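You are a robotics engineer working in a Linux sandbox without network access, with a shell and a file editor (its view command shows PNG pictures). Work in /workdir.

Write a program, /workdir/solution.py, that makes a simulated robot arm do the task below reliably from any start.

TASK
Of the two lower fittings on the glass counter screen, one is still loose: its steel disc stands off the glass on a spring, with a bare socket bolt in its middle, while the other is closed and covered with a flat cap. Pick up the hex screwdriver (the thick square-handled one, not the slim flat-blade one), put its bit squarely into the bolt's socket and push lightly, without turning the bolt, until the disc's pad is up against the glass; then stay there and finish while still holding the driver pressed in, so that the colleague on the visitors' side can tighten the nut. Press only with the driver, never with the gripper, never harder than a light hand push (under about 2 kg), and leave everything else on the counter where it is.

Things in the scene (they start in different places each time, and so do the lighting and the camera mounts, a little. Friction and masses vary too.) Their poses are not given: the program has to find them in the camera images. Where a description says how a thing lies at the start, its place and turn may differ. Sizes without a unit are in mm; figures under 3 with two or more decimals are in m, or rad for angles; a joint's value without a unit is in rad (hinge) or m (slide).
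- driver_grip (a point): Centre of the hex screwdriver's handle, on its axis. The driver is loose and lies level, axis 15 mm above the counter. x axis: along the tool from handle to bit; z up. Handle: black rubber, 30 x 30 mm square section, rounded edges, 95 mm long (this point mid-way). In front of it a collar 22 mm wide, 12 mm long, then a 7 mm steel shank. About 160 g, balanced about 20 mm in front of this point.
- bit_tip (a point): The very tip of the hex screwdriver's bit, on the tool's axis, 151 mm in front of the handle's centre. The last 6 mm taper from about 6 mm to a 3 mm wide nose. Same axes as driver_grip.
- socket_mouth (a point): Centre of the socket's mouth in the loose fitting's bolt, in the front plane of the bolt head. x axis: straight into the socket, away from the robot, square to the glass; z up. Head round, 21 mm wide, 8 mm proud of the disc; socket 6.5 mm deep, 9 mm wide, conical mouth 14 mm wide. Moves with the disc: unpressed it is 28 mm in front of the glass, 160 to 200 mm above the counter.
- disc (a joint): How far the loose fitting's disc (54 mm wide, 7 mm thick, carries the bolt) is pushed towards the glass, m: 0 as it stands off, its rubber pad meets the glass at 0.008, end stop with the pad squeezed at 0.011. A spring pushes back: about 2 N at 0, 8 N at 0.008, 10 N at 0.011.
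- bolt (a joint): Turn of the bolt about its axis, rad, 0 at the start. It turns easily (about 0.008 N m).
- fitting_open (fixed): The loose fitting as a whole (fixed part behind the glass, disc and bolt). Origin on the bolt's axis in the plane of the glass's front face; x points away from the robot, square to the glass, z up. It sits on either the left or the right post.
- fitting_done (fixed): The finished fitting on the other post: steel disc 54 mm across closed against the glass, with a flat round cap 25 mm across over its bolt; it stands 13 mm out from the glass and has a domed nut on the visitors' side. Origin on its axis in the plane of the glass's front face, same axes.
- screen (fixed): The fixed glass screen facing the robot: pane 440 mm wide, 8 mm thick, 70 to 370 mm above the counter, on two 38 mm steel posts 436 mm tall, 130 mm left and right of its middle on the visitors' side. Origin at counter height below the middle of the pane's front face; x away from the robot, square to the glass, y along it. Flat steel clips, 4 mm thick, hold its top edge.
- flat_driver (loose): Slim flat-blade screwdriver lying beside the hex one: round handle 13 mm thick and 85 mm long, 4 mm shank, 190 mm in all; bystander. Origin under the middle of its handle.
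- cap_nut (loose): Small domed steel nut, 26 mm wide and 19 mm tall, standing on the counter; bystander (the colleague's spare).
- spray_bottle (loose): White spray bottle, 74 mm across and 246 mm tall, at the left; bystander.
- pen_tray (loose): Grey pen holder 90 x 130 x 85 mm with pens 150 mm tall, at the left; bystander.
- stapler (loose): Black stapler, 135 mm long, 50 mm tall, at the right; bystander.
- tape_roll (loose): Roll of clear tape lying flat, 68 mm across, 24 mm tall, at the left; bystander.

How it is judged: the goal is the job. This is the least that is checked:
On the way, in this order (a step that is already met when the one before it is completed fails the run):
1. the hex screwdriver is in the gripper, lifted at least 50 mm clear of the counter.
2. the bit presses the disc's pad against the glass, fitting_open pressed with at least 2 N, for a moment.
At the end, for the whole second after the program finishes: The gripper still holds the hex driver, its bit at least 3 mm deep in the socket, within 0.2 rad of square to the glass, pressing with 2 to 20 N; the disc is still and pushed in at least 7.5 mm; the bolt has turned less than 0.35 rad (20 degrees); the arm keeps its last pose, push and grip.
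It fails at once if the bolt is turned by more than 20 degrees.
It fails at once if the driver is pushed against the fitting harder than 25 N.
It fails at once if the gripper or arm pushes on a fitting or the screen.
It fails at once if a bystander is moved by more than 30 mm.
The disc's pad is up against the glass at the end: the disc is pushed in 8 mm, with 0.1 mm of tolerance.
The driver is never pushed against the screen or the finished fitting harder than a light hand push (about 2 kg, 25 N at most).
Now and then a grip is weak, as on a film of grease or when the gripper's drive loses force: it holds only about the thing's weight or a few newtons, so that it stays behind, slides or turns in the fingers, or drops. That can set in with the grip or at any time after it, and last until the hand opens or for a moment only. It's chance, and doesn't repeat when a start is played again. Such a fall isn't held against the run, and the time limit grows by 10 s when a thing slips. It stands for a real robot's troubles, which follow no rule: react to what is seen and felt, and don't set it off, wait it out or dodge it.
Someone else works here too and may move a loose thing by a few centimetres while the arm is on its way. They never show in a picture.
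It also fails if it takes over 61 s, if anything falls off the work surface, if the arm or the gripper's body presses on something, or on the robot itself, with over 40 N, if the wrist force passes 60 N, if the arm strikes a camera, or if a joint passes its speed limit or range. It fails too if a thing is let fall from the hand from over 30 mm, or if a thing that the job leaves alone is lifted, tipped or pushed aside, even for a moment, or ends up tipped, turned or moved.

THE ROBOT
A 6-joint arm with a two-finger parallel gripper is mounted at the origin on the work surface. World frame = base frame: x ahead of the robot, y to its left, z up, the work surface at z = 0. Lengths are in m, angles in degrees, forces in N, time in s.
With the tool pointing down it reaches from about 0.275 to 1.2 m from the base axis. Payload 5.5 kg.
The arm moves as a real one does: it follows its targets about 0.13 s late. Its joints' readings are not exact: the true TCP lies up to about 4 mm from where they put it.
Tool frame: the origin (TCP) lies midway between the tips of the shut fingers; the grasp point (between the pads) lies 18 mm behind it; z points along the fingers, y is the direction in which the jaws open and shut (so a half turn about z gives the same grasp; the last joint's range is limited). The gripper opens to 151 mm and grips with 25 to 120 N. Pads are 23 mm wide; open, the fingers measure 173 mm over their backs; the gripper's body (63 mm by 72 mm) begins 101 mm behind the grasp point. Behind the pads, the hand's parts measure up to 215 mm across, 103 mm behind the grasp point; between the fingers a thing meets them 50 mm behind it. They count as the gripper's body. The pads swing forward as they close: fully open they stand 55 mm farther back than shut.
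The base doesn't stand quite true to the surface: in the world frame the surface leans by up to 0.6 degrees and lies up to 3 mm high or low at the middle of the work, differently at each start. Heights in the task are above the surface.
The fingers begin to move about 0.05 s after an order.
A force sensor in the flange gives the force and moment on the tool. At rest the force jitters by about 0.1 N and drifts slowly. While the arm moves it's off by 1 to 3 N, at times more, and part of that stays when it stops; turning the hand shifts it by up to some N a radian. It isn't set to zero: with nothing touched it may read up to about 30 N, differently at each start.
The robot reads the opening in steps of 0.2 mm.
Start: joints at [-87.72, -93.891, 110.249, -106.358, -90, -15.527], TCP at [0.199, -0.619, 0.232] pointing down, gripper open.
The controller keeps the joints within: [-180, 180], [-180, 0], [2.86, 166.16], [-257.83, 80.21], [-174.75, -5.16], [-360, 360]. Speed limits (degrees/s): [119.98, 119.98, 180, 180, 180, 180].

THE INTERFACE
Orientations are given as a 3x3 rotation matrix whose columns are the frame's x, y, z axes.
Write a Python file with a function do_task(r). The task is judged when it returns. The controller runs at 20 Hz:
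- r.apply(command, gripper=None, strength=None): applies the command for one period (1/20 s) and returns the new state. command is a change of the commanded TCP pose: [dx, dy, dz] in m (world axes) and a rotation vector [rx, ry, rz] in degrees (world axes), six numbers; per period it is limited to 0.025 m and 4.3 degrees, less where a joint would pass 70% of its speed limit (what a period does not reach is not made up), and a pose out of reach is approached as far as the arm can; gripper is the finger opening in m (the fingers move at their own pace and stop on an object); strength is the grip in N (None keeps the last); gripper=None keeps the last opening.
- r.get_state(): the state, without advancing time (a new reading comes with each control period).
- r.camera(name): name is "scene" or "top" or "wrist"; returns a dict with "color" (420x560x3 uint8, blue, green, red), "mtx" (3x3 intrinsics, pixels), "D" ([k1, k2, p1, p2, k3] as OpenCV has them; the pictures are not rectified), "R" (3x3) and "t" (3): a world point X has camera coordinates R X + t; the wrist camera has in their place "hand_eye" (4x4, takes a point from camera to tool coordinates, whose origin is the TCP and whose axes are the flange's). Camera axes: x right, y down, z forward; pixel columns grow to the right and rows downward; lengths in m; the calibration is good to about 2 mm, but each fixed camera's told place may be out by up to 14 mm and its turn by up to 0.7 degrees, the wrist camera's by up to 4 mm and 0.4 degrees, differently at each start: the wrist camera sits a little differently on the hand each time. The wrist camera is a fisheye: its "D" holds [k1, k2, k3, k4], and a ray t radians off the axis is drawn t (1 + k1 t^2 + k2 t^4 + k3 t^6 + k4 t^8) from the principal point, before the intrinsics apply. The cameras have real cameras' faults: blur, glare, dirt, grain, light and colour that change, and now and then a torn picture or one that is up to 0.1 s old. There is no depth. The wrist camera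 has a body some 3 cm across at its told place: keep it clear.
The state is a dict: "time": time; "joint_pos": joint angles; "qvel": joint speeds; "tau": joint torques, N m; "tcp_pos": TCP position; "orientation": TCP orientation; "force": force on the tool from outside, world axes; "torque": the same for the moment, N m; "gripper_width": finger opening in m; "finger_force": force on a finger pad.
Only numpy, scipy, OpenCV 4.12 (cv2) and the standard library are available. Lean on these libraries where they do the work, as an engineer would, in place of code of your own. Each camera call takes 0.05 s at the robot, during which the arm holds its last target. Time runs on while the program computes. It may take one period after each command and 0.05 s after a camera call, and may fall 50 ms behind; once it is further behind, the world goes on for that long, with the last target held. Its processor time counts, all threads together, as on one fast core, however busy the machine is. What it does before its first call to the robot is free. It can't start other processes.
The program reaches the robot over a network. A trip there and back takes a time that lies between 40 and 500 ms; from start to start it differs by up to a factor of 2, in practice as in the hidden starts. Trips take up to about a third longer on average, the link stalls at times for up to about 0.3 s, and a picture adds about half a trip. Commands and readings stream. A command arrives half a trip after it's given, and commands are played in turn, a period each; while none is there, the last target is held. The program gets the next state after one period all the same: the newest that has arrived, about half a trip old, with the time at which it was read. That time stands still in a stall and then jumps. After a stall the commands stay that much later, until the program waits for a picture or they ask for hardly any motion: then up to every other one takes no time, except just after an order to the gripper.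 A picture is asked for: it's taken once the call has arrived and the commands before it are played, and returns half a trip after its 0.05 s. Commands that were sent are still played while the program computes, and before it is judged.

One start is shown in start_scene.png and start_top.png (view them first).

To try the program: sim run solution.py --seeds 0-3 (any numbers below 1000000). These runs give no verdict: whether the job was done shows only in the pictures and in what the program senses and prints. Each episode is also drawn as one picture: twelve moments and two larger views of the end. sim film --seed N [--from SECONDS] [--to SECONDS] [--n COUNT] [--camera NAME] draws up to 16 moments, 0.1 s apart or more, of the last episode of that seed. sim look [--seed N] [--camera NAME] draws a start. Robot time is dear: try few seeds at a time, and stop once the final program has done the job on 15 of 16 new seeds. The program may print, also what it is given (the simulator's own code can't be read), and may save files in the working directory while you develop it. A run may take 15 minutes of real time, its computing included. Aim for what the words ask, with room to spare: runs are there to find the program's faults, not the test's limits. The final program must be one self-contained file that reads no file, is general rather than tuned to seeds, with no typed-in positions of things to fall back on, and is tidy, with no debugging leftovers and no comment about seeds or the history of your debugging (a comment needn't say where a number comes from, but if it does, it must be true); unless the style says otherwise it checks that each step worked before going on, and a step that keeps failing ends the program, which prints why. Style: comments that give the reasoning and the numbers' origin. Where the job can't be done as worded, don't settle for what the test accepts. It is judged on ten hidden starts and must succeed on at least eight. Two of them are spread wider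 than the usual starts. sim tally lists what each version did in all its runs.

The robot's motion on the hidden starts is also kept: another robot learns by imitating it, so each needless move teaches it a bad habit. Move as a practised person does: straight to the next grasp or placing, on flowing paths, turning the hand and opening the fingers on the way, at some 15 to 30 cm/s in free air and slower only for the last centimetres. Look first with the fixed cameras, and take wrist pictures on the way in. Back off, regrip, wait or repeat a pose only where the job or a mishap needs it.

View /workdir/start_scene.png

View /workdir/start_top.png

```bash
cd /workdir; ls -la; sim --help; sim run --help; sim look --help; sim film --help; nproc; python3 --version
```

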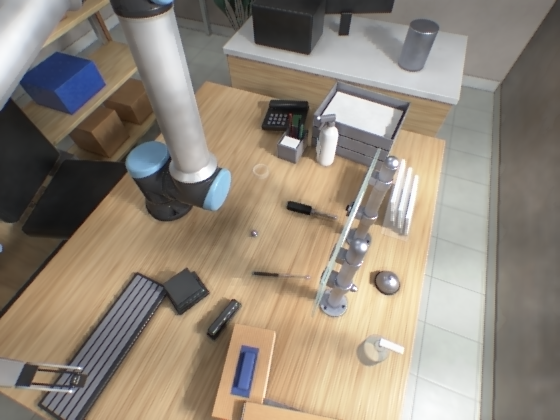

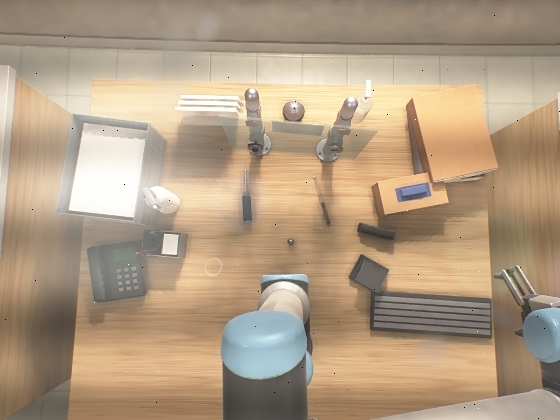

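```text
total 544
drwxr-xr-x  3 agent agent   4096 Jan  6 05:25 .
drwxr-xr-x 23 root  root    4096 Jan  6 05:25 ..
drwxr-xr-x  2 agent agent   4096 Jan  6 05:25 pics
-rw-r--r--  1 agent agent 297410 Jan  1  1970 start_scene.png
-rw-r--r--  1 agent agent 244773 Jan  1  1970 start_top.png
usage: sim [-h] {run,look,film,tally} ...

positional arguments:
  {run,look,film,tally}

options:
  -h, --help            show this help message and exit
usage: sim run [-h] [--seeds SEEDS] [--film] program

positional arguments:
  program

options:
  -h, --help     show this help message and exit
  --seeds SEEDS
  --film
usage: sim look [-h] [--seed SEED] [--camera CAMERA]

options:
  -h, --help       show this help message and exit
  --seed SEED
  --camera CAMERA
usage: sim film [-h] [--seed SEED] [--from START] [--to STOP] [--n N]
                [--camera CAMERA]

options:
  -h, --help       show this help message and exit
  --seed SEED
  --from START
  --to STOP
  --n N
  --camera CAMERA
4
Python 3.13.15
```

```bash
cd /workdir; for s in 0 1 2 3; do sim look --seed $s; done; sim look --seed 0 --camera wrist; ls -la pics; sim tally
```

```text
picture: /workdir/pics/look_1.png
picture: /workdir/pics/look_2.png
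picture: /workdir/pics/look_3.png
picture: /workdir/pics/look_4.png
picture: /workdir/pics/look_5.png
total 1624
drwxr-xr-x 2 agent agent   4096 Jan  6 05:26 .
drwxr-xr-x 3 agent agent   4096 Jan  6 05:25 ..
-rw-r--r-- 1 agent agent 409940 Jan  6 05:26 look_1.png
-rw-r--r-- 1 agent agent 279831 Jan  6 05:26 look_2.png
-rw-r--r-- 1 agent agent 296918 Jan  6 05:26 look_3.png
-rw-r--r-- 1 agent agent 297146 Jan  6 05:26 look_4.png
-rw-r--r-- 1 agent agent 356822 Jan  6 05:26 look_5.png
no runs yet
```

View /workdir/pics/look_1.png

View /workdir/pics/look_2.png

View /workdir/pics/look_5.png

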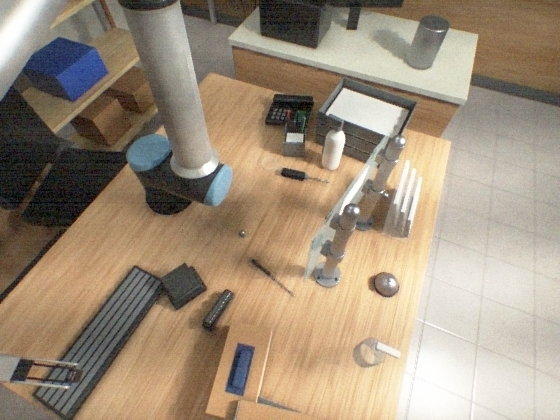

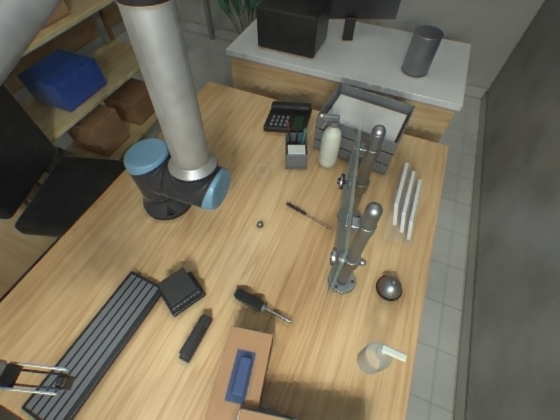

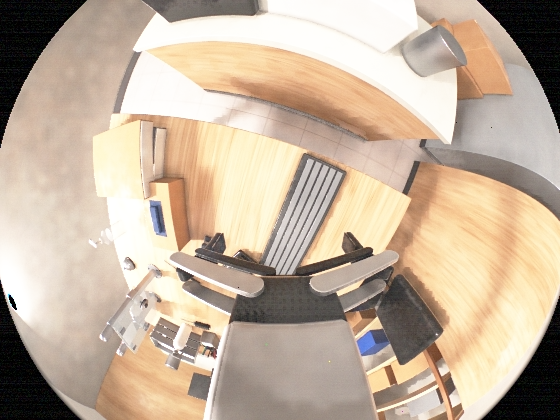

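```bash
cd /workdir; mkdir -p dev data; cat > dev/probe0.py <<'E'
import numpy as np, pickle, time
def do_task(r):
    np.set_printoptions(precision=4,suppress=True)
    s=r.get_state(); print(s)
    out={'s':s}
    for n in ('top','scene','wrist','top','scene'):
        c=r.camera(n); out.setdefault(n,[]).append(c)
        print(n,r.get_state()['time'],{k:v for k,v in c.items() if k!='color'})
    for i in range(5): print(r.apply([0]*6)['time'])
    pickle.dump(out,open('/workdir/data/p0_%d.pkl'%int(time.time()*1000),'wb'))
E
sim run dev/probe0.py --seeds 0-1; ls data pics
```

```bash
cd /workdir; for s in 0 1 2 3 4 5 6 7 8 9 10 11; do f=$(sim look --seed $s --camera top | cut -d' ' -f2); cp $f data/top_$s.png;  f=$(sim look --seed $s --camera scene | cut -d' ' -f2); cp $f data/scene_$s.png; done; python3 -c "
import cv2,numpy as np
ims=[cv2.resize(cv2.imread(f'data/top_{s}.png')[60:290,140:440],None,fx=1.6,fy=1.6,interpolation=cv2.INTER_CUBIC) for s in range(12)]
cv2.imwrite('pics/m.png',np.vstack([np.hstack(ims[i:i+4]) for i in (0,4,8)]))
ims=[cv2.resize(cv2.imread(f'data/scene_{s}.png')[110:350,200:440],None,fx=2,fy=2,interpolation=cv2.INTER_CUBIC) for s in range(12)]
cv2.imwrite('pics/m2.png',np.vstack([np.hstack(ims[i:i+4]) for i in (0,4,8)]))"
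```

```text
seed 0: ran (2.58 s)
  peaks (forces smoothed over 0.04 s; joint_speed as a share of its limit): {'wrist_N': 0.06, 'joint_speed': 0.0}
  printed:
    {'time': 0.0, 'joint_pos': array([ -87.7199,  -93.8906,  110.2487, -106.3581,  -90.0002,  -15.5273]), 'qvel': array([ 0.0316, -0.0101, -0.0876, -0.0231, -0.094 , -0.023 ]), 'tau': array([ -0.1771, -40.1802, -47.2496,  -4.5334,   0.0052,   0.0036]), 'tcp_pos': array([ 0.1988, -0.6189,  0.232 ]), 'orientation': array([[ 0.3058, -0.9521, -0.    ],
           [-0.9521, -0.3058, -0.    ],
           [ 0.    ,  0.    , -1.    ]]), 'force': array([ 2.6968,  5.0109, -8.3823]), 'torque': array([ 0.1662, -0.0113,  0.0476]), 'finger_force': 0.0, 'gripper_width': 0.15087}
    top 0.1417 {'mtx': array([[349.5625,   0.    , 280.9   ],
           [  0.    , 349.5625, 217.375 ],
           [  0.    ,   0.    ,   1.    ]]), 'D': array([0.0338, 0.    , 0.    , 0.    , 0.    ]), 'R': array([[-0.013 , -0.9999, -0.0042],
           [-0.9939,  0.0134, -0.1098],
           [ 0.1099,  0.0027, -0.9939]]), 't': array([0.0298, 0.4836, 1.2291])}
    scene 0.375 {'mtx': array([[305.0833,   0.    , 279.7917],
           [  0.    , 305.0833, 209.7917],
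           [  0.    ,   0.    ,   1.    ]]), 'D': array([0., 0., 0., 0., 0.]), 'R': array([[ 0.9182,  0.3961, -0.0001],
           [ 0.3344, -0.7754, -0.5357],
           [-0.2122,  0.4919, -0.8444]]), 't': array([-0.4298, -0.0477,  1.2316])}
    wrist 0.55 {'mtx': array([[156.5725,   0.    , 281.0225],
           [  0.    , 156.5725, 213.0583],
           [  0.    ,   0.    ,   1.    ]]), 'D': array([ 0.0729, -0.0282,  0.003 , -0.0004]), 'hand_eye': array([[-0.0007, -0.9311, -0.3648,  0.1002],
           [ 1.    , -0.0007, -0.0001, -0.0015],
           [-0.0001, -0.3648,  0.9311, -0.2223],
           [ 0.    ,  0.    ,  0.    ,  1.    ]])}
    top 0.7167 {'mtx': array([[349.5625,   0.    , 280.9   ],
           [  0.    , 349.5625, 217.375 ],
           [  0.    ,   0.    ,   1.    ]]), 'D': array([0.0338, 0.    , 0.    , 0.    , 0.    ]), 'R': array([[-0.013 , -0.9999, -0.0042],
           [-0.9939,  0.0134, -0.1098],
           [ 0.1099,  0.0027, -0.9939]]), 't': array([0.0298, 0.4836, 1.2291])}
    scene 0.9083 {'mtx': array([[305.0833,   0.    , 279.7917],
           [  0.    , 305.0833, 209.7917],
           [  0.    ,   0.    ,   1.    ]]), 'D': array([0., 0., 0., 0., 0.]), 'R': array([[ 0.9182,  0.3961, -0.0001],
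           [ 0.3344, -0.7754, -0.5357],
           [-0.2122,  0.4919, -0.8444]]), 't': array([-0.4298, -0.0477,  1.2316])}
    0.9667
    1.0083
    1.0667
    1.125
    1.175
seed 1: ran (2.64 s)
  peaks (forces smoothed over 0.04 s; joint_speed as a share of its limit): {'wrist_N': 0.03, 'joint_speed': 0.0}
  printed:
    {'time': 0.0, 'joint_pos': array([ -87.7198,  -93.8905,  110.2486, -106.3582,  -90.0001,  -15.5271]), 'qvel': array([-0.0136,  0.0108, -0.0663, -0.0007,  0.0425,  0.0598]), 'tau': array([  0.363 , -40.669 , -47.1536,  -4.5134,   0.0413,   0.0085]), 'tcp_pos': array([ 0.1988, -0.6189,  0.232 ]), 'orientation': array([[ 0.3058, -0.9521, -0.    ],
           [-0.9521, -0.3058, -0.    ],
           [ 0.    ,  0.    , -1.    ]]), 'force': array([ 0.6986, -4.8999, -2.1648]), 'torque': array([0.0183, 0.0025, 0.0126]), 'finger_force': 0.0, 'gripper_width': 0.15087}
    top 0.15 {'mtx': array([[349.5625,   0.    , 280.9   ],
           [  0.    , 349.5625, 217.375 ],
           [  0.    ,   0.    ,   1.    ]]), 'D': array([0.0338, 0.    , 0.    , 0.    , 0.    ]), 'R': array([[-0.0202, -0.9998, -0.0065],
           [-0.9936,  0.0208, -0.1107],
           [ 0.1108,  0.0043, -0.9938]]), 't': array([0.056 , 0.4679, 1.2441])}
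    scene 0.325 {'mtx': array([[305.0833,   0.    , 279.7917],
           [  0.    , 305.0833, 209.7917],
           [  0.    ,   0.    ,   1.    ]]), 'D': array([0., 0., 0., 0., 0.]), 'R': array([[ 0.92  ,  0.3918, -0.0013],
           [ 0.3225, -0.7591, -0.5655],
           [-0.2225,  0.5199, -0.8248]]), 't': array([-0.4392, -0.044 ,  1.205 ])}
    wrist 0.5417 {'mtx': array([[156.5725,   0.    , 281.0225],
           [  0.    , 156.5725, 213.0583],
           [  0.    ,   0.    ,   1.    ]]), 'D': array([ 0.0729, -0.0282,  0.003 , -0.0004]), 'hand_eye': array([[-0.0007, -0.9311, -0.3648,  0.1002],
           [ 1.    , -0.0007, -0.0001, -0.0016],
           [-0.0001, -0.3648,  0.9311, -0.2223],
           [ 0.    ,  0.    ,  0.    ,  1.    ]])}
    top 0.75 {'mtx': array([[349.5625,   0.    , 280.9   ],
           [  0.    , 349.5625, 217.375 ],
           [  0.    ,   0.    ,   1.    ]]), 'D': array([0.0338, 0.    , 0.    , 0.    , 0.    ]), 'R': array([[-0.0202, -0.9998, -0.0065],
           [-0.9936,  0.0208, -0.1107],
           [ 0.1108,  0.0043, -0.9938]]), 't': array([0.056 , 0.4679, 1.2441])}
    scene 0.975 {'mtx': array([[305.0833,   0.    , 279.7917],
           [  0.    , 305.0833, 209.7917],
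           [  0.    ,   0.    ,   1.    ]]), 'D': array([0., 0., 0., 0., 0.]), 'R': array([[ 0.92  ,  0.3918, -0.0013],
           [ 0.3225, -0.7591, -0.5655],
           [-0.2225,  0.5199, -0.8248]]), 't': array([-0.4392, -0.044 ,  1.205 ])}
    1.025
    1.075
    1.125
    1.175
    1.2167
seed 0 drawn, picture: /workdir/pics/film_2_0.png
seed 1 drawn, picture: /workdir/pics/film_2_1.png
2 run
data:
p0_1799213217382.pkl
p0_1799213217481.pkl

pics:
film_2_0.png
film_2_1.png
look_1.png
look_2.png
look_3.png
look_4.png
look_5.png
```

View /workdir/pics/m.png

View /workdir/pics/m2.png

View /workdir/pics/film_2_0.png

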